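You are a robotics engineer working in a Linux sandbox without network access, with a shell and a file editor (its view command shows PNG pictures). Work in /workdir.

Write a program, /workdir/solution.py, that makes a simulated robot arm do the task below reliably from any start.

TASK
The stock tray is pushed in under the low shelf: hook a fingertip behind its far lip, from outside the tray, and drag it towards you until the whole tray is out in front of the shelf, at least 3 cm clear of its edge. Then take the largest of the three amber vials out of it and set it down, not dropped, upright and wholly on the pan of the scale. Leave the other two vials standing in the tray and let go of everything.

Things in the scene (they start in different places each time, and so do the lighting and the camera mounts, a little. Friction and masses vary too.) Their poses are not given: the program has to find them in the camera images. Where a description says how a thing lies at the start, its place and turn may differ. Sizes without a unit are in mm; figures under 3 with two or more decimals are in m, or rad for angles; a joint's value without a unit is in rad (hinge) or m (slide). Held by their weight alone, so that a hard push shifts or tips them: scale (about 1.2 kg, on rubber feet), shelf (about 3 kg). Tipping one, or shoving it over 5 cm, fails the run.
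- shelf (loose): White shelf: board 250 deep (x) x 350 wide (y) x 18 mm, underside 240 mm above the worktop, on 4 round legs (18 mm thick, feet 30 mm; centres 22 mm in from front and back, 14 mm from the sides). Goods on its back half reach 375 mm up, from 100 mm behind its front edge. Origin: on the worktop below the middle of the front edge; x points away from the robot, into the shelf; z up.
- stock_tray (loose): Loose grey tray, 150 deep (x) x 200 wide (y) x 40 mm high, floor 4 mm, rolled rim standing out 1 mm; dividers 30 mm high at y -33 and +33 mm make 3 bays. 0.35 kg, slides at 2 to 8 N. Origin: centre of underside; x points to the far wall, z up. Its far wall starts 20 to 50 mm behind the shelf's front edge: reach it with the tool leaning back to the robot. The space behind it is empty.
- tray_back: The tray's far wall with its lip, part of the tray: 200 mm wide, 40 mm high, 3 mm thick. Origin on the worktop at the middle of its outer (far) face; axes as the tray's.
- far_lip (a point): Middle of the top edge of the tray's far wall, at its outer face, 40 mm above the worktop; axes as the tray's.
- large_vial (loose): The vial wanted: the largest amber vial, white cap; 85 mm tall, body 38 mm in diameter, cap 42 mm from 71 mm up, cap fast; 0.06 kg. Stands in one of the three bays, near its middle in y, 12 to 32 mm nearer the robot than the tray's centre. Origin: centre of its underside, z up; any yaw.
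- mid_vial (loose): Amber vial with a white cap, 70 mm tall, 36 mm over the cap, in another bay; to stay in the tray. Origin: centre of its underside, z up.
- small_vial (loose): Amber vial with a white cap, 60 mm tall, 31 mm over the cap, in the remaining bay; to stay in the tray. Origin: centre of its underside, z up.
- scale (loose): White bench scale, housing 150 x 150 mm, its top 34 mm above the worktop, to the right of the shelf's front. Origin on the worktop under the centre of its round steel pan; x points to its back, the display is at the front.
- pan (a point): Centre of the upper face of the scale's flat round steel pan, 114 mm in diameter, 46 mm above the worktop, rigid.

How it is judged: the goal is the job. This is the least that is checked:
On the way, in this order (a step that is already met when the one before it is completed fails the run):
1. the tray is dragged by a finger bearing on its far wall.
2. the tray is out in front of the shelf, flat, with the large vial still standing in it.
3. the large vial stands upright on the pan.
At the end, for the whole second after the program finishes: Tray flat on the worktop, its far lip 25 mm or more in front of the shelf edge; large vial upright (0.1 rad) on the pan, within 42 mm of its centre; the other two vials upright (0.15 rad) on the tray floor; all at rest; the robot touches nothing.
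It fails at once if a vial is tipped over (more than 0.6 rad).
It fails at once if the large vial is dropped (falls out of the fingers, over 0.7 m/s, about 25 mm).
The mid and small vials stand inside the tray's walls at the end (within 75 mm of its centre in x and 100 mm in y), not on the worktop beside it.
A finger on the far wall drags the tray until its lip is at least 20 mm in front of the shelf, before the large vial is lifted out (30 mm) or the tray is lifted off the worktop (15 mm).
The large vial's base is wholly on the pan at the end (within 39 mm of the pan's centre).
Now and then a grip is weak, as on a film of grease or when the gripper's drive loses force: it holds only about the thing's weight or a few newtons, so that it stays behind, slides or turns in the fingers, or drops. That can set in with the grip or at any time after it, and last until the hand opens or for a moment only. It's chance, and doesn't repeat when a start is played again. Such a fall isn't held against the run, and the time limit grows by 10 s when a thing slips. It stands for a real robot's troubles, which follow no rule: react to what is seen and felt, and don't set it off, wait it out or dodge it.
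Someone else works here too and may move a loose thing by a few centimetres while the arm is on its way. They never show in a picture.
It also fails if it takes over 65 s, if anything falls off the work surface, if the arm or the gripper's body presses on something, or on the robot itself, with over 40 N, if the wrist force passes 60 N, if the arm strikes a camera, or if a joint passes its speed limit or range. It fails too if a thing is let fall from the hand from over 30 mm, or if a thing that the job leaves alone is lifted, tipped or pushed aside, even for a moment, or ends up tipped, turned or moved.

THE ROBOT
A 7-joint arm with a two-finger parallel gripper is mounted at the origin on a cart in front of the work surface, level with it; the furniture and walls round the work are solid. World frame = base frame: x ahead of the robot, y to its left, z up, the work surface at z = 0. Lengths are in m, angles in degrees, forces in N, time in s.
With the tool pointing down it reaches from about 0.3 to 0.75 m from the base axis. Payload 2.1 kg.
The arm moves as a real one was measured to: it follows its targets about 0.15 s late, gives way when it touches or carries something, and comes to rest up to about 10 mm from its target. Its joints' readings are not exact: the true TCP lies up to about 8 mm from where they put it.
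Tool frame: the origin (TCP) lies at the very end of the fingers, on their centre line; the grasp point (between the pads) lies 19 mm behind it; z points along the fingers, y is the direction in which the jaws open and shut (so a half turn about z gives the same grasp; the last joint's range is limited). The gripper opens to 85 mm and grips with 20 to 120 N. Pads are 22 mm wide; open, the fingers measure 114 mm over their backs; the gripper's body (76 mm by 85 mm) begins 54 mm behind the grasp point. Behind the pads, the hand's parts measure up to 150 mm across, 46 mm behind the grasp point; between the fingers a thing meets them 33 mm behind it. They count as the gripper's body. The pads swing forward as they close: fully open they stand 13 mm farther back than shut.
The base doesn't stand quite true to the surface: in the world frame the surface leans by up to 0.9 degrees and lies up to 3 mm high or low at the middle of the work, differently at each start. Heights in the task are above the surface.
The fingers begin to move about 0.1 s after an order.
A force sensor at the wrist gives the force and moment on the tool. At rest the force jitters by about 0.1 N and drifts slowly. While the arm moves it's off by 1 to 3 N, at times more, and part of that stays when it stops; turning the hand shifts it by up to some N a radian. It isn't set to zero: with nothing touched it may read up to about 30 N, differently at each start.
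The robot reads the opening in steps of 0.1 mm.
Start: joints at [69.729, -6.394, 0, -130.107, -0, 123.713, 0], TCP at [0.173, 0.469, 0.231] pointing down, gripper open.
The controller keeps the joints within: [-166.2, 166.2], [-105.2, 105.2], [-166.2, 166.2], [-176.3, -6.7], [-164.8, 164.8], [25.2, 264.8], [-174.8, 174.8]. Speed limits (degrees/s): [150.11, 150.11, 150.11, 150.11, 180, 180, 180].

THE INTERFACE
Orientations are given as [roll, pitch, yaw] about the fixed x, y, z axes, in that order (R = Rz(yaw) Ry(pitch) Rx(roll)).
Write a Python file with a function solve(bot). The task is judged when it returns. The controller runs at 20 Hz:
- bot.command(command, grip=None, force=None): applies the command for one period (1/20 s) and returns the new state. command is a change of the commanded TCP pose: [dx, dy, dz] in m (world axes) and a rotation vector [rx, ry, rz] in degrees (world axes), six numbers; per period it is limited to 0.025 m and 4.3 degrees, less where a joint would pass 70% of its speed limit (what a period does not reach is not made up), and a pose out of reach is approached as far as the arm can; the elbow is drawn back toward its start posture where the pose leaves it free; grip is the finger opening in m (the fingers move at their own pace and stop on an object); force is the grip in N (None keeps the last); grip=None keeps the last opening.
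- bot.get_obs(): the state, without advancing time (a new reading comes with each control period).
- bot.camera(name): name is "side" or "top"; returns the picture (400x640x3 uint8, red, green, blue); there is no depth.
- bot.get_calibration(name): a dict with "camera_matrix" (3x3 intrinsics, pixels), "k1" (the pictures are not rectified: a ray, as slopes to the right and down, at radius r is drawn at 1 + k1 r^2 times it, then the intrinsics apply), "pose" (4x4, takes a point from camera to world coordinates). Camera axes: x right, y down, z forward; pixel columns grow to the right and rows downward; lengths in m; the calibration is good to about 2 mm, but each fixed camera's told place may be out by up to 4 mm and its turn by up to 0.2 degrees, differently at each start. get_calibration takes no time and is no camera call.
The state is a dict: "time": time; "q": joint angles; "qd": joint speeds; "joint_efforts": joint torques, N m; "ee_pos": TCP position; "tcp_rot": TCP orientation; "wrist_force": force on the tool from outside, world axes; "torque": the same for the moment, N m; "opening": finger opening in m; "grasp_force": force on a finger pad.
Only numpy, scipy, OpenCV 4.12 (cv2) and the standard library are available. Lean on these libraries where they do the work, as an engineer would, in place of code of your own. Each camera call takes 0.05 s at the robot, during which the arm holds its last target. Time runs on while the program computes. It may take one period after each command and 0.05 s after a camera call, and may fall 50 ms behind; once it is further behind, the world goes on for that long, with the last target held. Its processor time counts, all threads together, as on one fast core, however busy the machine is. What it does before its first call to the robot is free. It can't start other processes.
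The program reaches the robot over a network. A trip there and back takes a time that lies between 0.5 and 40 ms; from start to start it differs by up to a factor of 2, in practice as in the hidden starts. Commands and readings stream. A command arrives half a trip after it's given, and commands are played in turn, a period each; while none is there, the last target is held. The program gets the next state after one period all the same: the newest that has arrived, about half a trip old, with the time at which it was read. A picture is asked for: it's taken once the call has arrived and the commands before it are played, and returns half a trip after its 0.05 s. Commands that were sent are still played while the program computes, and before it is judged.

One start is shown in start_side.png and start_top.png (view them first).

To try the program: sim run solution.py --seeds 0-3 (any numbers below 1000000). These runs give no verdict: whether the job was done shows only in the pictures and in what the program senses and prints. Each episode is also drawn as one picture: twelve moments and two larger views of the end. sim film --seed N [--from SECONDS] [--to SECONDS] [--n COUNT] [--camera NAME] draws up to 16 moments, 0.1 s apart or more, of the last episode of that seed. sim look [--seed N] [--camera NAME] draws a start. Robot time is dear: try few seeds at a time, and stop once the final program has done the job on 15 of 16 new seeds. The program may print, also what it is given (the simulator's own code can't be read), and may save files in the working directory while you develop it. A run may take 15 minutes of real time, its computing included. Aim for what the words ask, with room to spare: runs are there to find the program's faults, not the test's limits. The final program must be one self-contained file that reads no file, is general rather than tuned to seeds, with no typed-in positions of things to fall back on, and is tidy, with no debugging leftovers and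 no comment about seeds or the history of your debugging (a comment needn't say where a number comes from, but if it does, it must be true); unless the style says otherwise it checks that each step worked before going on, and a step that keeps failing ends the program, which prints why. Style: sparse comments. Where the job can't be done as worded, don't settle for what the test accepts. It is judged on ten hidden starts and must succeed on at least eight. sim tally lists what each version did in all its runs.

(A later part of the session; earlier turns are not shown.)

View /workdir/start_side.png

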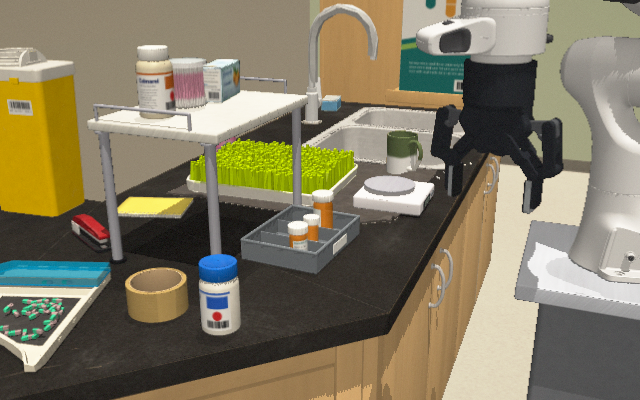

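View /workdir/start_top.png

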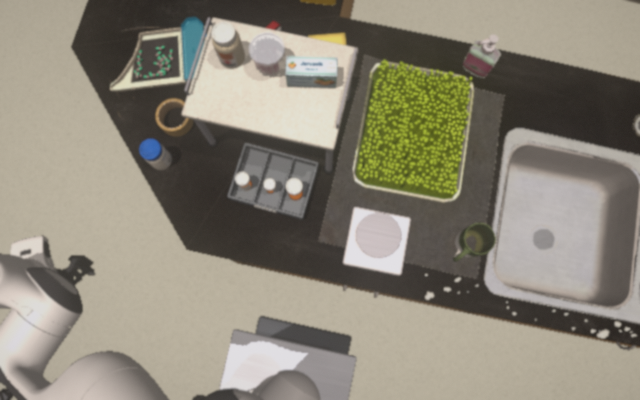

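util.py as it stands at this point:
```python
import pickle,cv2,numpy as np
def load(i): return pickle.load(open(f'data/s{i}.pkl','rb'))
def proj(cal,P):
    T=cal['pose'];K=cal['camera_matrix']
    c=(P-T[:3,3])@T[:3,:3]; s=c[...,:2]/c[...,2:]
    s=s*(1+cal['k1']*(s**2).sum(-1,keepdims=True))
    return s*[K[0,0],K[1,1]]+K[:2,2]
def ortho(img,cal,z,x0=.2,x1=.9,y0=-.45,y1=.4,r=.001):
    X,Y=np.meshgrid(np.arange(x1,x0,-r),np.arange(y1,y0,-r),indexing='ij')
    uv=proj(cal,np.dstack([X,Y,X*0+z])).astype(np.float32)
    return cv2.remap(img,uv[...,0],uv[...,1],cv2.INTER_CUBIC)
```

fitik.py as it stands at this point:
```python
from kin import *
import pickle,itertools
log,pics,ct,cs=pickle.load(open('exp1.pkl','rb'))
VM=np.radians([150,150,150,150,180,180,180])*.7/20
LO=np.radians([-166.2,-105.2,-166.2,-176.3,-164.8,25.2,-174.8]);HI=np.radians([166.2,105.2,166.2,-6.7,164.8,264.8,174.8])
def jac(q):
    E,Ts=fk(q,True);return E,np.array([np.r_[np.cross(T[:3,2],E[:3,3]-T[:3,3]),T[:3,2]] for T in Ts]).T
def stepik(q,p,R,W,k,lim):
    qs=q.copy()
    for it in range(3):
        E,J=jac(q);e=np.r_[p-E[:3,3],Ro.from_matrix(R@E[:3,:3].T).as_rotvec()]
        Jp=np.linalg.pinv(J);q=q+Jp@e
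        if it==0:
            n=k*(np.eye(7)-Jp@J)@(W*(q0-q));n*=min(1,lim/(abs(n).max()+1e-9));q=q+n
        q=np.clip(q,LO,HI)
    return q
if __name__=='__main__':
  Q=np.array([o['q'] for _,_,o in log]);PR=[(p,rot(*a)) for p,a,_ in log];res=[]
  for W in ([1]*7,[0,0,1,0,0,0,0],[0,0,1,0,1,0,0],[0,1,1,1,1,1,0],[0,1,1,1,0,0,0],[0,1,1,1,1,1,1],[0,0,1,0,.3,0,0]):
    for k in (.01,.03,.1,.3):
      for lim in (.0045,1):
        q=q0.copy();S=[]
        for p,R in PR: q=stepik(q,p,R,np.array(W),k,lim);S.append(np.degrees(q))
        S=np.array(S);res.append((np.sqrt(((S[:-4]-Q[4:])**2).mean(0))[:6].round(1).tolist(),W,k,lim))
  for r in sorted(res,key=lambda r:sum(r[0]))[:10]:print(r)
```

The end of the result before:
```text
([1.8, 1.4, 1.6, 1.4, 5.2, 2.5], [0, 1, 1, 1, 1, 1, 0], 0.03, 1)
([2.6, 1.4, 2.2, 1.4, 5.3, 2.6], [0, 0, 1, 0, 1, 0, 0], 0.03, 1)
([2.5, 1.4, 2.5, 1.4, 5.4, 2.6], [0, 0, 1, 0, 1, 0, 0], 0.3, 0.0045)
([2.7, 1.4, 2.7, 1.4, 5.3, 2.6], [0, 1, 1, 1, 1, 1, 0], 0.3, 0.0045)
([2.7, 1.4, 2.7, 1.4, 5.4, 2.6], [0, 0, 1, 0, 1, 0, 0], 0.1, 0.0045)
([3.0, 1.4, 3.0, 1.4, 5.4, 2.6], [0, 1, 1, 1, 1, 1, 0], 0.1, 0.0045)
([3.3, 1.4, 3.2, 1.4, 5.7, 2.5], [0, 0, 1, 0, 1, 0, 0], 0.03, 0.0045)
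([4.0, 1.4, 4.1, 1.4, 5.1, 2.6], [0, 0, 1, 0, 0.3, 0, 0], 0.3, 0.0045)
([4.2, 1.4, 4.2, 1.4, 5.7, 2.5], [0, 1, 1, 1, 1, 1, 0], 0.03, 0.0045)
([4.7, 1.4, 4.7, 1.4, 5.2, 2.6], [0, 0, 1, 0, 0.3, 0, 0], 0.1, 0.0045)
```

```bash
cd /workdir; cat > vis.py <<'E'
import itertools
import cv2
import numpy as np
from scipy.spatial.transform import Rotation

cv2.setNumThreads(1)

SHELF_TOP, SHELF_UNDER = 0.258, 0.240
TRAY_HALF_X, TRAY_HALF_Y, LIP_Z, TRAY_FLOOR, BAY_PITCH = 0.076, 0.101, 0.040, 0.004, 0.066
PAN_Z = 0.046
VIALS = ((0.085, 0.021), (0.070, 0.018), (0.060, 0.0155))  # height, cap radius; largest first
UP = np.array([0.0, 0.0, 1.0])


def turn(yaw):
    c, s = np.cos(yaw), np.sin(yaw)
    return np.array([[c, -s, 0], [s, c, 0], [0, 0, 1]])


def to_world(pose, points):
    return np.asarray(points, float) @ turn(pose[2]).T + [pose[0], pose[1], 0]


def to_local(pose, points):
    return (np.asarray(points, float) - [pose[0], pose[1], 0]) @ turn(pose[2])


class View:
    """One picture with its calibration."""

    def __init__(self, image, calibration, shift=(0, 0)):
        self.image = image
        self.k1 = np.float32(calibration["k1"])
        matrix, pose = np.asarray(calibration["camera_matrix"]), np.asarray(calibration["pose"])
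        self.focal, self.centre = np.float32(np.diag(matrix)[:2]), np.float32(matrix[:2, 2] + shift)
        self.axes, self.eye = pose[:3, :3], pose[:3, 3]
        self.log = np.log(cv2.cvtColor(image, cv2.COLOR_RGB2GRAY).astype(np.float32) + 15)
        self.cache = {}

    def pixels(self, x, y, z):
        x, y = x / z, y / z
        gain = 1 + self.k1 * (x * x + y * y)
        return x * gain * self.focal[0] + self.centre[0], y * gain * self.focal[1] + self.centre[1]

    def project(self, points):
        return np.stack(self.pixels(*((points - self.eye) @ self.axes).T), -1)

    def features(self, blur):
        """Brightness gradient (two channels) and bright-line strength."""
        if blur not in self.cache:
            smooth = cv2.GaussianBlur(self.log, (0, 0), blur)
            self.cache[blur] = cv2.merge([cv2.Sobel(smooth, -1, 1, 0, scale=blur / 8),
                                          cv2.Sobel(smooth, -1, 0, 1, scale=blur / 8),
                                          cv2.Laplacian(smooth, -1, scale=-blur ** 2)])
        return self.cache[blur]

    def score(self, marks, moves, blur):
        """Mean support for the marks (rows of: point, tangent, direction of the darker side)
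        after each of the moves. A mark with no darker side is a thin bright line."""
        points = marks[:, 0]
        here = self.project(points)
        along = self.project(points + 1e-3 * marks[:, 1]) - here
        normal = along[:, ::-1] * [1, -1] / (np.linalg.norm(along, axis=1, keepdims=True) + 1e-9)
        side = np.sign(((self.project(points + 1e-3 * marks[:, 2]) - here) * normal).sum(1))
        weights = np.float32(np.c_[-side[:, None] * normal, side == 0])
        base, moves = np.float32((points - self.eye) @ self.axes), np.float32(moves @ self.axes)
        u, v = self.pixels(*(moves[:, i, None] + base[:, i] for i in range(3)))
        response = np.einsum("mnc,nc->mn", cv2.remap(self.features(blur), u, v, cv2.INTER_LINEAR), weights)
        return (response / (np.abs(response) + 0.12)).mean(1)


def line(a, b, darker=(0, 0, 0), spacing=0.008):
    a, b = np.array(a, float), np.array(b, float)
    count = max(2, int(np.linalg.norm(b - a) / spacing))
    return np.array([[a + (b - a) * (i + 0.5) / count, b - a, darker] for i in range(count)])


def ring(radius, z, count=24):
    return np.array([[radius * out + z * UP, np.cross(UP, out), out]
                     for out in (turn(a)[:, 0] for a in np.arange(count) * 2 * np.pi / count)])


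def sides(x0, x1, half_y):
    corners = np.array([[x0, -half_y, 0], [x1, -half_y, 0], [x1, half_y, 0], [x0, half_y, 0]])
    outward = np.array([[0, -1.0, 0], [1, 0, 0], [0, 1, 0], [-1, 0, 0]])
    return zip(corners, np.roll(corners, -1, 0), outward)


def box_outline(eye, x0, x1, half_y, z0, z1, spacing=0.008):
    """Outline of a box that is brighter than its surroundings, as seen from eye."""
    walls = list(sides(x0, x1, half_y))
    facing = [(eye - a) @ out > 0 for a, _, out in walls]
    marks = []
    for i, (a, b, out) in enumerate(walls):
        z = (z0 if facing[i] else z1) * UP
        marks.append(line(a + z, b + z, out, spacing))
        if facing[i] != facing[i - 1] and eye[2] < 1:
            marks.append(line(a + z0 * UP, a + z1 * UP, out + walls[i - 1][2], spacing))
    return np.concatenate(marks)


def shelf_marks(eye):
    return box_outline(eye, 0, 0.25, 0.175, SHELF_UNDER, SHELF_TOP, 0.016)


def tray_marks(eye):
    rim = [line(a + LIP_Z * UP, b + LIP_Z * UP) for a, b, _ in sides(-0.074, 0.074, 0.099)]
    return np.concatenate([box_outline(eye, -0.0755, 0.0755, 0.1005, 0, LIP_Z)] + rim)


def scale_marks(eye):
    return box_outline(eye, -0.075, 0.075, 0.075, 0.008, 0.032)


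def cap_marks(height, radius, floor):
    def marks(eye):
        rim = ring(radius, floor + height)
        if eye[2] > 1:
            return rim
        rim = rim[rim[:, 2] @ eye < 0]
        across = np.cross(UP, eye) / np.hypot(*eye[:2])
        top = (floor + height) * UP
        return np.concatenate([rim] + [line(top + radius * s, top + radius * s - 0.012 * UP, s, 0.003)
                                       for s in (across, -across)])
    return marks


def grid(*axes):
    return np.stack(np.meshgrid(*axes, indexing="ij"), -1).reshape(-1, len(axes))


def spread(half, step):
    count = int(round(half / step))
    return np.arange(-count, count + 1) * step


def search(views, model, pose, reach, yaw_reach=0.0, step=0.006, yaw_step=0.05):
    """Coarse-to-fine fit of a model's (x, y, yaw) round a guess; returns the pose and its score."""
    pose, reach = np.array(pose, float), np.broadcast_to(reach, 2)
    while True:
        blur = max(1.0, 300 * step)
        moves = grid(spread(reach[0], step), spread(reach[1], step), [0.0])
        yaws = pose[2] + spread(yaw_reach, yaw_step)
        scores = np.zeros((len(yaws), len(moves)))
        for view in views:
            local = model(to_local(pose, view.eye))
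            for row, yaw in zip(scores, yaws):
                marks = local @ turn(yaw).T
                marks[:, 0, :2] += pose[:2]
                row += view.score(marks, moves, blur) / len(views)
        i, j = np.unravel_index(scores.argmax(), scores.shape)
        pose = np.r_[pose[:2] + moves[j, :2], yaws[i]]
        if step < 0.001:
            return pose, scores[i, j]
        reach, step = np.full(2, 1.5 * step), step / 2.5
        yaw_reach, yaw_step = min(yaw_reach, 1.2 * yaw_step), yaw_step / 2.5
E
cat > t1.py <<'E'
from vis import *
from util import load
import time
np.set_printoptions(precision=3,suppress=True,linewidth=200)
def draw(v,model,pose,im,S):
    m=to_world(pose,model(to_local(pose,v.eye))[:,0])
    for u in v.project(m): cv2.circle(im,tuple(np.int32((u+.5)*S)),1,(255,0,0),-1)
out=[];out2=[]
for i in range(14):
    d=load(i);t0=time.process_time()
    top=View(d['top'],d['top_cal']);side=View(d['side'],d['side_cal'])
    sh,s1=search([top],shelf_marks,[.55,.1,0],(.2,.35),.3,.01,.075)
    tr,s2=search([top],tray_marks,[*to_world(sh,[-.05,0,0])[:2],sh[2]],(.07,.1),.3)
    sc,s3=search([top],scale_marks,[*to_world(sh,[-.08,-.38,0])[:2],0],(.16,.2),.4,.008,.1)
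    t1=time.process_time()
    b=[search([side],m,p,(.015,.03),.05) for m,p in((shelf_marks,sh),(tray_marks,tr),(scale_marks,sc))]
    print(i,'sh',sh,round(s1,2),'tr',tr,to_local(sh,to_world(tr,[.075,0,0]))[:2],round(s2,2),'sc',sc,round(s3,2),round(t1-t0,2))
    print('     side',[((1000*(p-q)).round(),round(float(s),2)) for (p,s),q in zip(b,(sh,tr,sc))])
    F=[[search([top],cap_marks(h,r,.004),[*to_world(tr,[-.022,y,0])[:2],0],(.025,.014),step=.002) for y in(-.066,0,.066)] for h,r in VIALS]
    Sx=np.array([[f[1] for f in r] for r in F]);perms=sorted(itertools.permutations(range(3)),key=lambda p:-Sx[range(3),p].sum())
    print('     vials',perms[0],[round(float(Sx[range(3),p].sum()),2) for p in perms[:2]],[to_local(tr,[*F[k][perms[0][k]][0][:2],0])[:2] for k in range(3)],Sx[range(3),perms[0]])
    for v,o,ps in((top,out,(sh,tr,sc)),(side,out2,[x[0] for x in b])):
        im=cv2.resize((255*(v.image/255.)**.7).astype(np.uint8),None,fx=3,fy=3,interpolation=cv2.INTER_CUBIC)
        for m,p in zip((shelf_marks,tray_marks,scale_marks),ps): draw(v,m,p,im,3)
        for k in range(3): draw(v,cap_marks(*VIALS[k],.004),F[k][perms[0][k]][0],im,3)
        c=np.int32(v.project(np.array([[tr[0]-.02,.07,.03]]))[0]*3);o.append(im[c[1]-230:c[1]+220,c[0]-340:c[0]+340])
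for n,o in(('o',out),('z',out2)): cv2.imwrite(n+'.png',np.vstack([np.hstack([o[k] for k in r]) for r in((0,2,3),(6,8,9),(10,11,12))])[...,::-1])
E
python t1.py
```

View /workdir/o.png

View /workdir/z.png

```text
0 sh [ 0.556  0.192 -0.077] 0.6 tr [ 0.52   0.236 -0.049] [0.035 0.043] 0.39 sc [ 0.412 -0.146  0.03 ] 0.69 0.18
     side [(array([ -9.,  -5., -10.]), 0.21), (array([-5.,  6., 12.]), 0.34), (array([-5., 12., 38.]), 0.57)]
     vials (0, 2, 1) [1.77, 1.66] [array([-0.011, -0.067]), array([-0.012,  0.062]), array([-0.021,  0.003])] [0.569 0.599 0.598]
1 sh [0.566 0.17  0.05 ] 0.63 tr [ 0.522  0.171 -0.02 ] [ 0.031 -0.002] 0.53 sc [ 0.44  -0.177 -0.06 ] 0.68 0.11
     side [(array([ 3., -7., 54.]), 0.27), (array([ 2., -6., 20.]), 0.31), (array([  3., -12.,  18.]), 0.56)]
     vials (1, 2, 0) [1.86, 1.76] [array([-0.015,  0.002]), array([-0.016,  0.062]), array([-0.014, -0.063])] [0.624 0.635 0.6  ]
2 sh [ 0.579  0.206 -0.068] 0.61 tr [ 0.541  0.232 -0.156] [0.035 0.017] 0.51 sc [ 0.466 -0.101 -0.047] 0.68 0.11
     side [(array([-1., -7., 30.]), 0.26), (array([ -5.,   7., -12.]), 0.34), (array([-3., 18., 22.]), 0.6)]
     vials (2, 0, 1) [1.89, 1.79] [array([-0.025,  0.07 ]), array([-0.016, -0.067]), array([-0.028,  0.002])] [0.658 0.611 0.622]
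3 sh [0.507 0.207 0.007] 0.62 tr [ 0.46   0.205 -0.051] [ 0.028 -0.007] 0.52 sc [ 0.423 -0.181  0.116] 0.69 0.11
     side [(array([  8., -11., -30.]), 0.24), (array([  1.,   1., -12.]), 0.43), (array([0., 1., 0.]), 0.54)]
     vials (1, 0, 2) [1.59, 1.48] [array([-0.018, -0.007]), array([-0.027, -0.068]), array([-0.025,  0.068])] [0.533 0.508 0.552]
4 sh [ 0.573  0.184 -0.075] 0.59 tr [ 0.532  0.178 -0.133] [ 0.034 -0.013] 0.54 sc [ 0.445 -0.241 -0.006] 0.69 0.11
     side [(array([ 3., -2., 70.]), 0.24), (array([ 3.,  3., 14.]), 0.28), (array([ 7., -1., 30.]), 0.51)]
     vials (2, 1, 0) [1.64, 1.55] [array([-0.024,  0.068]), array([-0.014,  0.001]), array([-0.014, -0.065])] [0.598 0.536 0.502]
5 sh [ 0.58   0.164 -0.04 ] 0.62 tr [ 0.531  0.16  -0.128] [ 0.026 -0.013] 0.54 sc [ 0.439 -0.17   0.05 ] 0.69 0.11
     side [(array([  7., -14., -20.]), 0.25), (array([-1., -4., -8.]), 0.36), (array([ 1.,  5., 20.]), 0.53)]
     vials (1, 2, 0) [1.46, 1.33] [array([-0.033,  0.003]), array([-0.025,  0.068]), array([-0.024, -0.067])] [0.491 0.518 0.448]
6 sh [ 0.567  0.18  -0.023] 0.58 tr [ 0.53   0.196 -0.051] [0.038 0.013] 0.42 sc [ 0.426 -0.233  0.078] 0.66 0.12
     side [(array([  6., -14.,  30.]), 0.33), (array([ 1., -5.,  0.]), 0.44), (array([ 3., -6., 82.]), 0.54)]
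     vials (2, 0, 1) [1.7, 1.61] [array([-0.028,  0.071]), array([-0.031, -0.071]), array([-0.019, -0.004])] [0.618 0.528 0.555]
7 sh [ 0.561  0.192 -0.052] 0.65 tr [0.518 0.232 0.018] [0.03  0.043] 0.51 sc [ 0.422 -0.183 -0.14 ] 0.7 0.13
     side [(array([ 11., -24., -30.]), 0.27), (array([  2., -10.,  -8.]), 0.41), (array([-0.,  0., 38.]), 0.39)]
     vials (1, 0, 2) [1.74, 1.64] [array([-0.019, -0.002]), array([-0.015, -0.065]), array([-0.026,  0.067])] [0.573 0.593 0.575]
8 sh [ 0.562  0.171 -0.063] 0.59 tr [ 0.517  0.175 -0.101] [ 0.03  -0.001] 0.56 sc [ 0.407 -0.233  0.   ] 0.68 0.12
     side [(array([ 10., -22.,  42.]), 0.27), (array([  1., -10.,   4.]), 0.39), (array([  6., -20.,  50.]), 0.53)]
     vials (2, 1, 0) [1.48, 1.38] [array([-0.022,  0.067]), array([-0.025, -0.002]), array([-0.029, -0.064])] [0.552 0.487 0.444]
9 sh [0.576 0.173 0.038] 0.59 tr [0.535 0.211 0.126] [0.036 0.046] 0.55 sc [ 0.456 -0.122  0.116] 0.69 0.13
     side [(array([10., -3., 12.]), 0.24), (array([-8., 25.,  8.]), 0.26), (array([-6., 19., 22.]), 0.5)]
     vials (0, 2, 1) [1.78, 1.68] [array([-0.026, -0.064]), array([-0.033,  0.069]), array([-0.031, -0.003])] [0.598 0.594 0.584]
10 sh [ 0.568  0.172 -0.062] 0.58 tr [0.523 0.144 0.008] [ 0.031 -0.025] 0.43 sc [ 0.448 -0.214  0.   ] 0.65 0.13
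     side [(array([  5., -11.,  50.]), 0.18), (array([ 0.,  2., 12.]), 0.23), (array([ 0.,  7., 22.]), 0.51)]
     vials (1, 0, 2) [1.59, 1.5] [array([-0.025,  0.003]), array([-0.028, -0.067]), array([-0.019,  0.068])] [0.531 0.525 0.535]
11 sh [ 0.533  0.18  -0.08 ] 0.63 tr [ 0.49   0.221 -0.15 ] [0.028 0.033] 0.49 sc [ 0.428 -0.198  0.024] 0.64 0.14
     side [(array([  9.,   7., -30.]), 0.26), (array([11., 11., -8.]), 0.35), (array([15.,  3., 14.]), 0.5)]
     vials (0, 2, 1) [1.74, 1.63] [array([-0.02 , -0.069]), array([-0.02 ,  0.063]), array([-0.016,  0.001])] [0.551 0.653 0.533]
12 sh [ 0.554  0.184 -0.057] 0.63 tr [ 0.511  0.163 -0.127] [ 0.033 -0.029] 0.51 sc [ 0.463 -0.153 -0.134] 0.68 0.12
     side [(array([ -4., -43., -90.]), 0.22), (array([ 1.,  0., 12.]), 0.32), (array([ 3., -9., 30.]), 0.44)]
     vials (1, 2, 0) [1.68, 1.57] [array([-0.016,  0.001]), array([-0.031,  0.066]), array([-0.024, -0.061])] [0.559 0.577 0.541]
13 sh [ 0.592  0.183 -0.045] 0.59 tr [ 0.542  0.228 -0.137] [0.023 0.037] 0.4 sc [ 0.472 -0.141  0.07 ] 0.66 0.12
     side [(array([-4., -7., 50.]), 0.26), (array([-4., -3.,  0.]), 0.41), (array([-3., -4., 12.]), 0.55)]
     vials (2, 0, 1) [1.77, 1.66] [array([-0.027,  0.066]), array([-0.021, -0.069]), array([-0.015,  0.002])] [0.614 0.573 0.587]
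```

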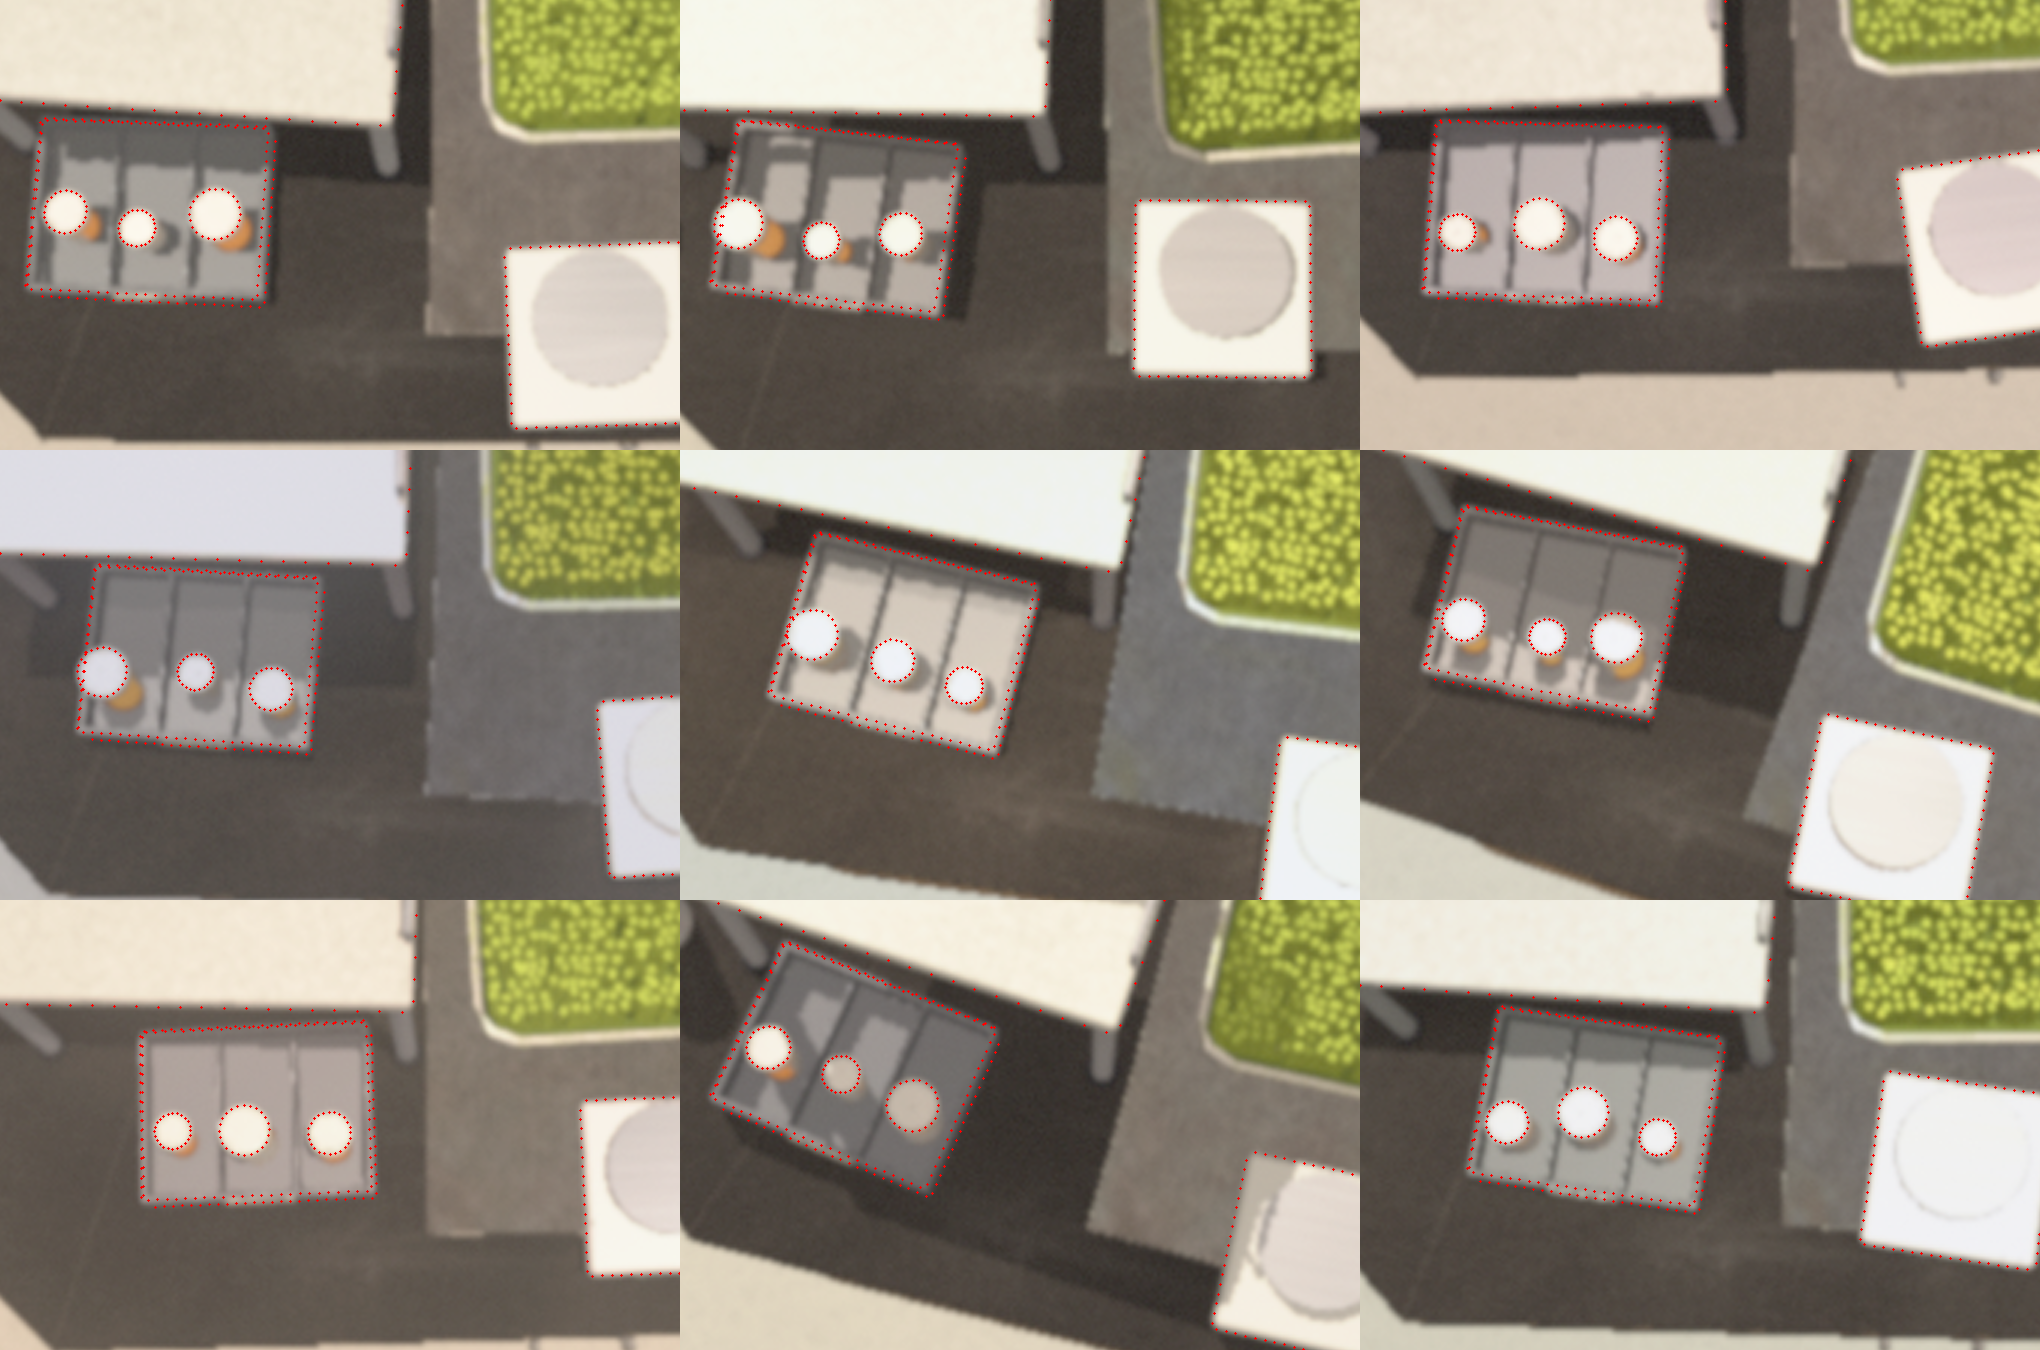

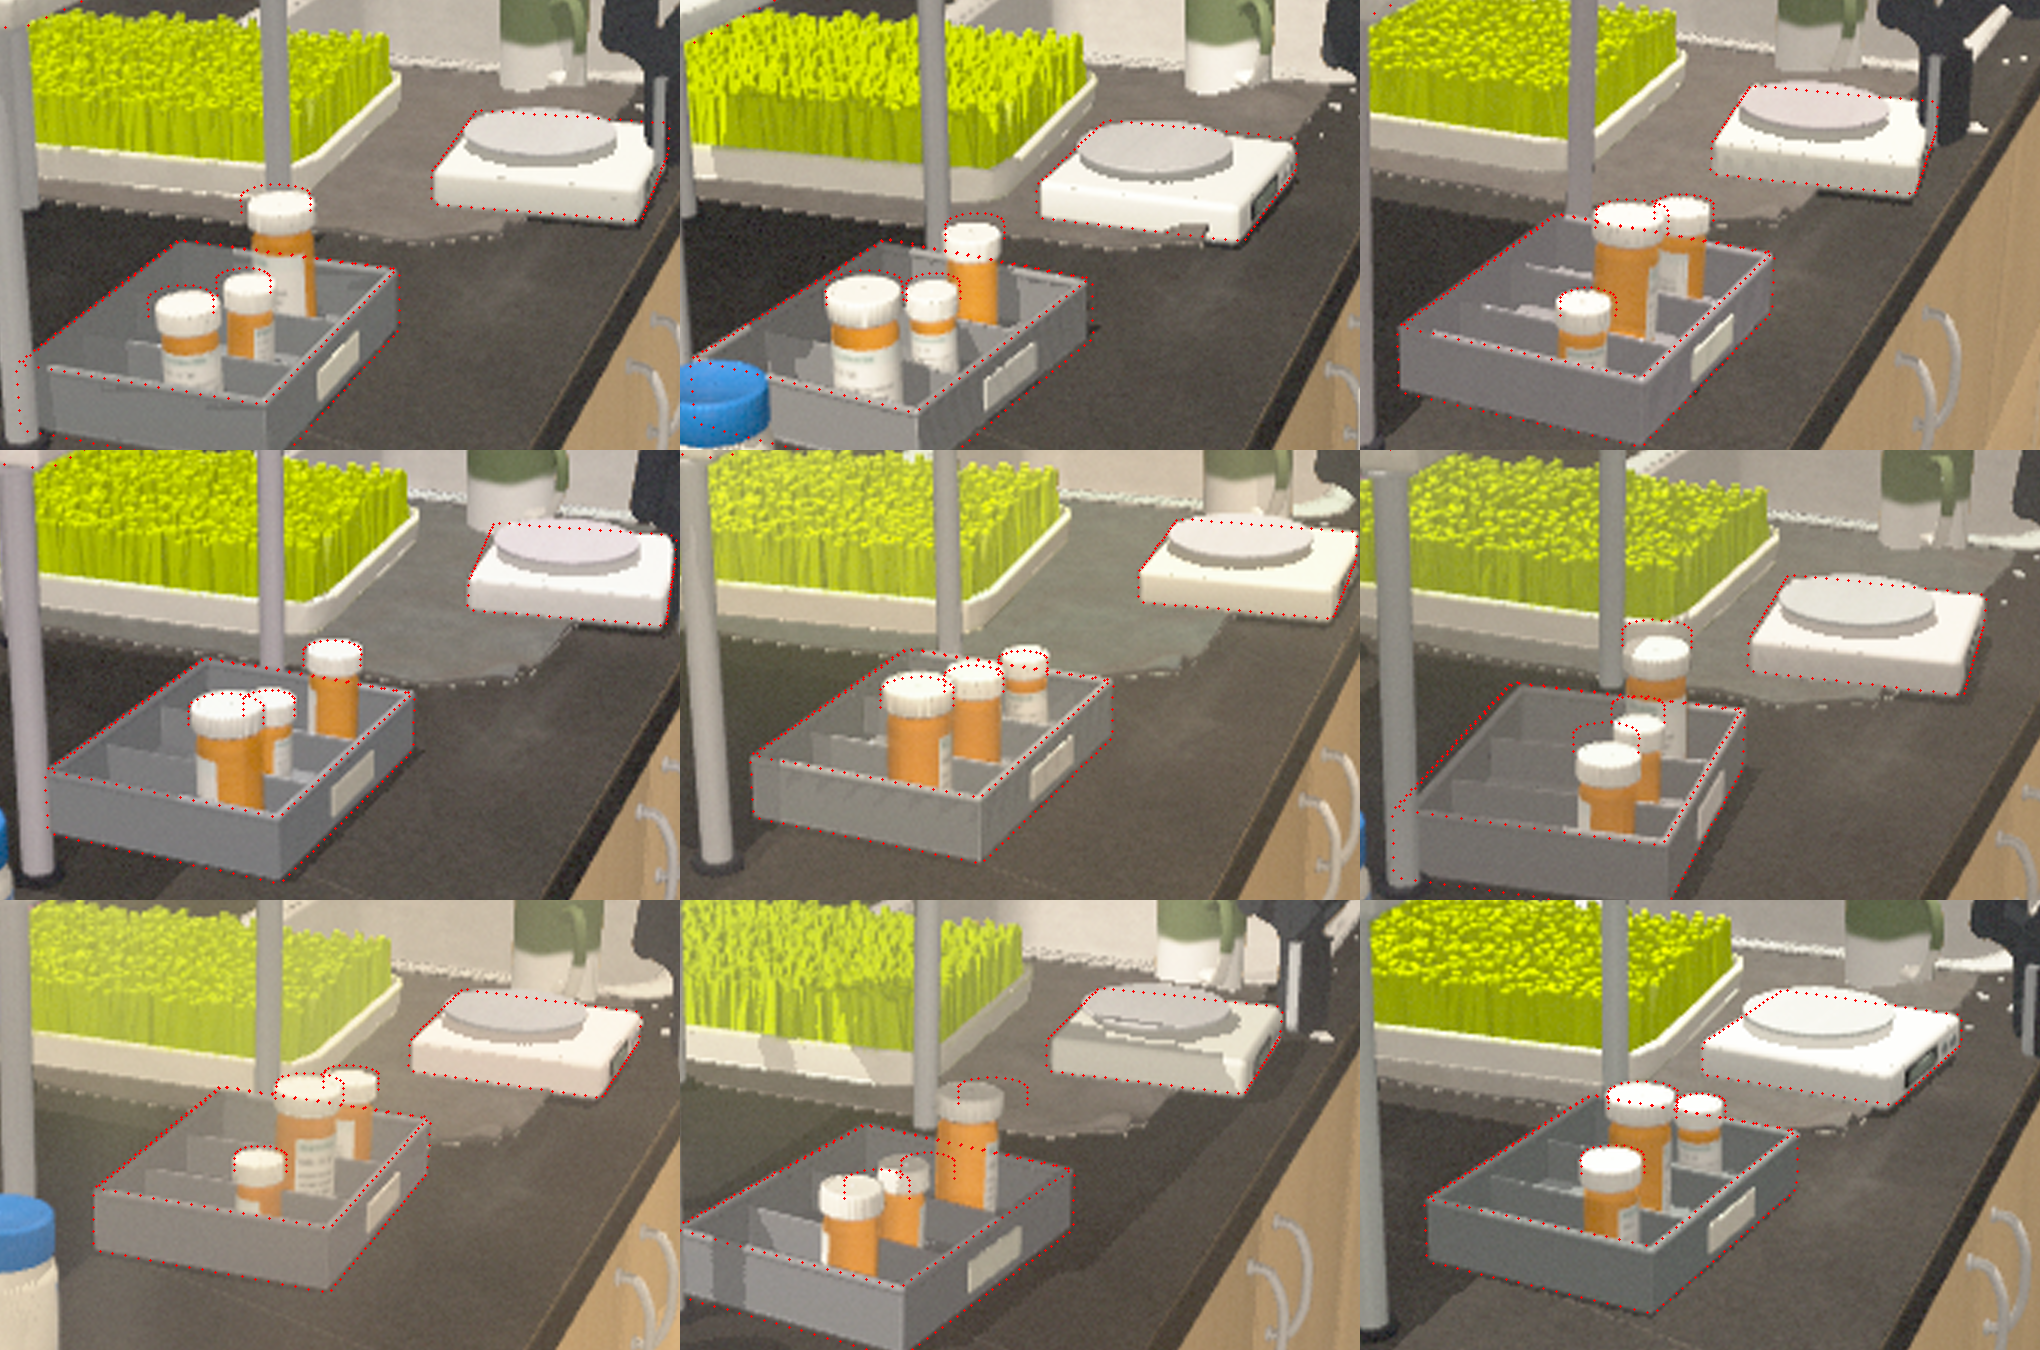

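```bash
cd /workdir; cat > h.py <<'E'
from util import *
from scipy.spatial.transform import Rotation as Ro
log,pics,ct,cs=pickle.load(open('exp1.pkl','rb'))
def rect(im,c,o,ax,off=0):
    R=Ro.from_euler('xyz',o['tcp_rot'],True).as_matrix()
    Z,A=np.meshgrid(np.arange(-.24,.02,.00025),np.arange(-.09,.09,.00025),indexing='ij')
    P=o['ee_pos']+Z[...,None]*R[:,2]+A[...,None]*R[:,ax]+off*R[:,1-ax]
    uv=proj(c,P).astype(np.float32);r=cv2.remap(im,uv[...,0],uv[...,1],cv2.INTER_CUBIC);r=(255*(r/255.)**.6).astype(np.uint8)
    for z in range(-240,20,20):
        r[(z+240)*4,::4]=(255,0,0);cv2.putText(r,str(z),(0,(z+240)*4),0,.45,(255,0,0))
    for a in range(-80,90,20):
        r[::4,(a+90)*4]=(255,0,0);cv2.putText(r,str(a),((a+90)*4,1030),0,.45,(255,0,0))
    return r
d=load(3)
cv2.imwrite('o.png',np.hstack([rect(d['side'],d['side_cal'],d['obs'],1),rect(pics[6][1],cs,pics[6][2],1),rect(pics[2][1],cs,pics[2][2],0)])[...,::-1])
E
python h.py
cat > hs.py <<'E'
from fitik import *
np.set_printoptions(precision=0,suppress=True,linewidth=200)
W=np.array([0,1,1,1,1,1,0])
def R4(h,l,roll,spin): return (Ro.from_euler('z',h,True)*Ro.from_euler('y',-l,True)*Ro.from_euler('x',roll,True)*Ro.from_euler('xyz',[180,0,spin],True)).as_matrix()
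def run(way):
    q=q0.copy();p0=fk(q0)[:3,3];a0=np.array([0,0,0,69.73]);out=[]
    for p,a,T in way:
        n=int(T*20);p=np.array(p);a=np.array(a,float)
        for i in range(1,n+11):
            s=.5-.5*np.cos(np.pi*min(1,i/n));q=stepik(q,p0+s*(p-p0),R4(*(a0+s*(a-a0))),W,.03,1)
        p0,a0=p,a;out.append(np.degrees(q))
    return out
for lip in ([.6,.23],[.6,.14],[.54,.2]):
  for h in (-9,0,8):
    az=np.degrees(np.arctan2(lip[1],lip[0]));l=32
    full=np.degrees(np.arctan(np.sin(np.radians(l))*np.tan(np.radians(az-h))))
    for f in (0,.5,1,1.3):
        a=[h,l,full*f,180];R=R4(*a);p=np.r_[lip,.02]+[.02,0,0];e=np.array([np.cos(np.radians(h)),np.sin(np.radians(h)),0])
        o=run([([.42,.3,.33],[10,15,5,150],2),([.58,.19,.32],[18,42,0,170],1.5),([.45,.17,.3],a,1.2),(p-.14*R[:,2],a,1.2),(p,a,1.5),(p-.11*e,a,2.5)])
        print(lip,h,round(full*f),o[1][4:],o[3][4:],o[4],o[5])
E
python hs.py
```

View /workdir/o.png

```text
[0.6, 0.23] -9 0 [ -18.  172. -156.] [-64. 159. -89.] [  24.   32.   -6. -117.  -78.  168.  -76.] [  33.   23.   -7. -132.  -92.  165.  -55.]
[0.6, 0.23] -9 8 [ -18.  172. -156.] [-75. 173. -85.] [   9.   33.    7. -115. -101.  173.  -62.] [   5.   24.   17. -131. -116.  165.  -41.]
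[0.6, 0.23] -9 17 [ -18.  172. -156.] [ -16.  194. -142.] [  22.   35.   -4. -130.   -7.  201. -148.] [  34.   28.   -5. -148.    6.  211. -152.]
[0.6, 0.23] -9 22 [ -18.  172. -156.] [  11.  198. -175.] [ 166.  -38. -154. -132.   12.  206. -175.] [ 166.  -35. -145. -148.   20.  219. -175.]
[0.6, 0.23] 0 0 [ -18.  172. -156.] [-67. 167. -97.] [  20.   33.   -4. -116.  -88.  173.  -77.] [  16.   22.    5. -132. -109.  166.  -53.]
[0.6, 0.23] 0 6 [ -18.  172. -156.] [-70. 177. -99.] [   9.   34.    5. -114. -101.  176.  -69.] [  -5.   25.   24. -132. -122.  166.  -48.]
[0.6, 0.23] 0 11 [ -18.  172. -156.] [  11.  189. -172.] [  18.   34.    3. -130.    5.  197. -168.] [  28.   26.   -1. -149.    6.  209. -163.]
[0.6, 0.23] 0 15 [ -18.  172. -156.] [   7.  191. -175.] [ 166.  -34. -160. -134.   12.  203. -175.] [ 166.  -30. -150. -150.   18.  214. -175.]
[0.6, 0.23] 8 0 [ -18.  172. -156.] [ -67.  174. -107.] [  15.   33.   -1. -115.  -95.  177.  -79.] [  -2.   23.   20. -132. -121.  167.  -55.]
[0.6, 0.23] 8 3 [ -18.  172. -156.] [ -60.  181. -115.] [  39.   37.  -27. -123.  -52.  195. -113.] [  48.   27.  -24. -149.   -6.  205. -153.]
[0.6, 0.23] 8 7 [ -18.  172. -156.] [   5.  187. -174.] [  19.   33.    2. -129.    2.  195. -172.] [  25.   25.   -1. -149.    3.  207. -169.]
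[0.6, 0.23] 8 9 [ -18.  172. -156.] [   2.  188. -175.] [ 166.  -32. -164. -137.   12.  203. -175.] [ 166.  -28. -154. -152.   16.  212. -175.]
[0.6, 0.14] -9 0 [ -18.  172. -156.] [-69. 167. -93.] [   9.   30.    0. -120.  -95.  170.  -70.] [   7.   19.    8. -136. -111.  164.  -49.]
[0.6, 0.14] -9 6 [ -18.  172. -156.] [-76. 177. -92.] [  -6.   32.   13. -119. -109.  172.  -62.] [ -16.   22.   28. -136. -125.  164.  -43.]
[0.6, 0.14] -9 12 [ -18.  172. -156.] [  12.  191. -172.] [   8.   32.    6. -135.    8.  201. -170.] [  20.   25.    0. -153.    8.  212. -162.]
[0.6, 0.14] -9 16 [ -18.  172. -156.] [   8.  194. -175.] [ 166.  -34. -160. -136.    9.  203. -175.] [ 166.  -29. -151. -153.   16.  216. -175.]
[0.6, 0.14] 0 0 [ -18.  172. -156.] [ -71.  175. -102.] [  -1.   31.    8. -119. -105.  173.  -72.] [ -14.   21.   25. -137. -124.  165.  -52.]
[0.6, 0.14] 0 4 [ -18.  172. -156.] [ -70.  181. -106.] [ -10.   33.   15. -118. -111.  174.  -70.] [ -29.   24.   37. -137. -130.  165.  -52.]
[0.6, 0.14] 0 7 [ -18.  172. -156.] [  -9.  188. -162.] [  13.   31.   -1. -134.   -3.  198. -167.] [  19.   24.   -2. -154.    3.  210. -168.]
[0.6, 0.14] 0 9 [ -18.  172. -156.] [   3.  189. -175.] [ 166.  -31. -166. -138.    9.  202. -175.] [ 166.  -26. -157. -154.   13.  213. -175.]
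[0.6, 0.14] 8 0 [ -18.  172. -156.] [ -65.  182. -118.] [ -10.   33.   15. -118. -111.  175.  -77.] [ -35.   26.   40. -137. -131.  165.  -61.]
[0.6, 0.14] 8 1 [ -18.  172. -156.] [ -55.  185. -129.] [  28.   33.  -23. -131.  -37.  198. -136.] [  28.   24.  -14. -154.   -5.  209. -167.]
[0.6, 0.14] 8 3 [ -18.  172. -156.] [  -2.  187. -175.] [  12.   31.   -0. -134.   -2.  197. -175.] [  15.   23.   -1. -154.    0.  209. -175.]
[0.6, 0.14] 8 4 [ -18.  172. -156.] [  -4.  187. -174.] [  10.   31.    2. -134.   -3.  197. -175.] [  12.   23.    1. -154.   -1.  209. -175.]
[0.54, 0.2] -9 0 [ -18.  172. -156.] [-68. 162. -85.] [  13.   25.    5. -127.  -97.  164.  -61.] [  20.   16.    6. -142. -104.  160.  -45.]
[0.54, 0.2] -9 8 [ -18.  172. -156.] [-84. 177. -76.] [ -13.   29.   28. -127. -117.  165.  -52.] [  -8.   18.   30. -142. -125.  161.  -33.]
[0.54, 0.2] -9 17 [ -18.  172. -156.] [  -4.  197. -153.] [  18.   30.    1. -143.   -0.  208. -156.] [  31.   25.   -1. -159.    8.  219. -154.]
[0.54, 0.2] -9 22 [ -18.  172. -156.] [  -0.  201. -166.] [ 166.  -34. -151. -143.    9.  212. -175.] [ 166.  -33. -142. -158.   17.  226. -175.]
[0.54, 0.2] 0 0 [ -18.  172. -156.] [-73. 171. -91.] [   3.   26.   13. -127. -108.  167.  -62.] [   3.   16.   18. -143. -120.  163.  -44.]
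[0.54, 0.2] 0 6 [ -18.  172. -156.] [-82. 180. -87.] [ -19.   31.   33. -127. -118.  165.  -62.] [ -21.   20.   39. -143. -131.  162.  -40.]
[0.54, 0.2] 0 11 [ -18.  172. -156.] [  -7.  193. -159.] [  19.   29.    0. -142.   -1.  205. -163.] [  28.   23.   -1. -160.    5.  216. -162.]
[0.54, 0.2] 0 14 [ -18.  172. -156.] [  -5.  195. -166.] [ 166.  -31. -156. -144.   10.  208. -175.] [ 166.  -28. -147. -160.   16.  221. -175.]
[0.54, 0.2] 8 0 [ -18.  172. -156.] [-77. 178. -98.] [  -9.   28.   23. -126. -115.  168.  -67.] [ -17.   18.   34. -143. -131.  164.  -46.]
[0.54, 0.2] 8 3 [ -18.  172. -156.] [ -36.  189. -136.] [-126.  -35.  139. -137.  -43.  205. -119.] [-101.  -38.  121. -157.  -36.  218. -118.]
[0.54, 0.2] 8 7 [ -18.  172. -156.] [  -9.  190. -164.] [  20.   28.   -1. -142.   -3.  203. -168.] [  25.   22.   -1. -160.    3.  215. -169.]
[0.54, 0.2] 8 9 [ -18.  172. -156.] [  -7.  191. -168.] [ 166.  -29. -160. -146.   11.  207. -175.] [ 166.  -25. -151. -161.   14.  218. -175.]
```

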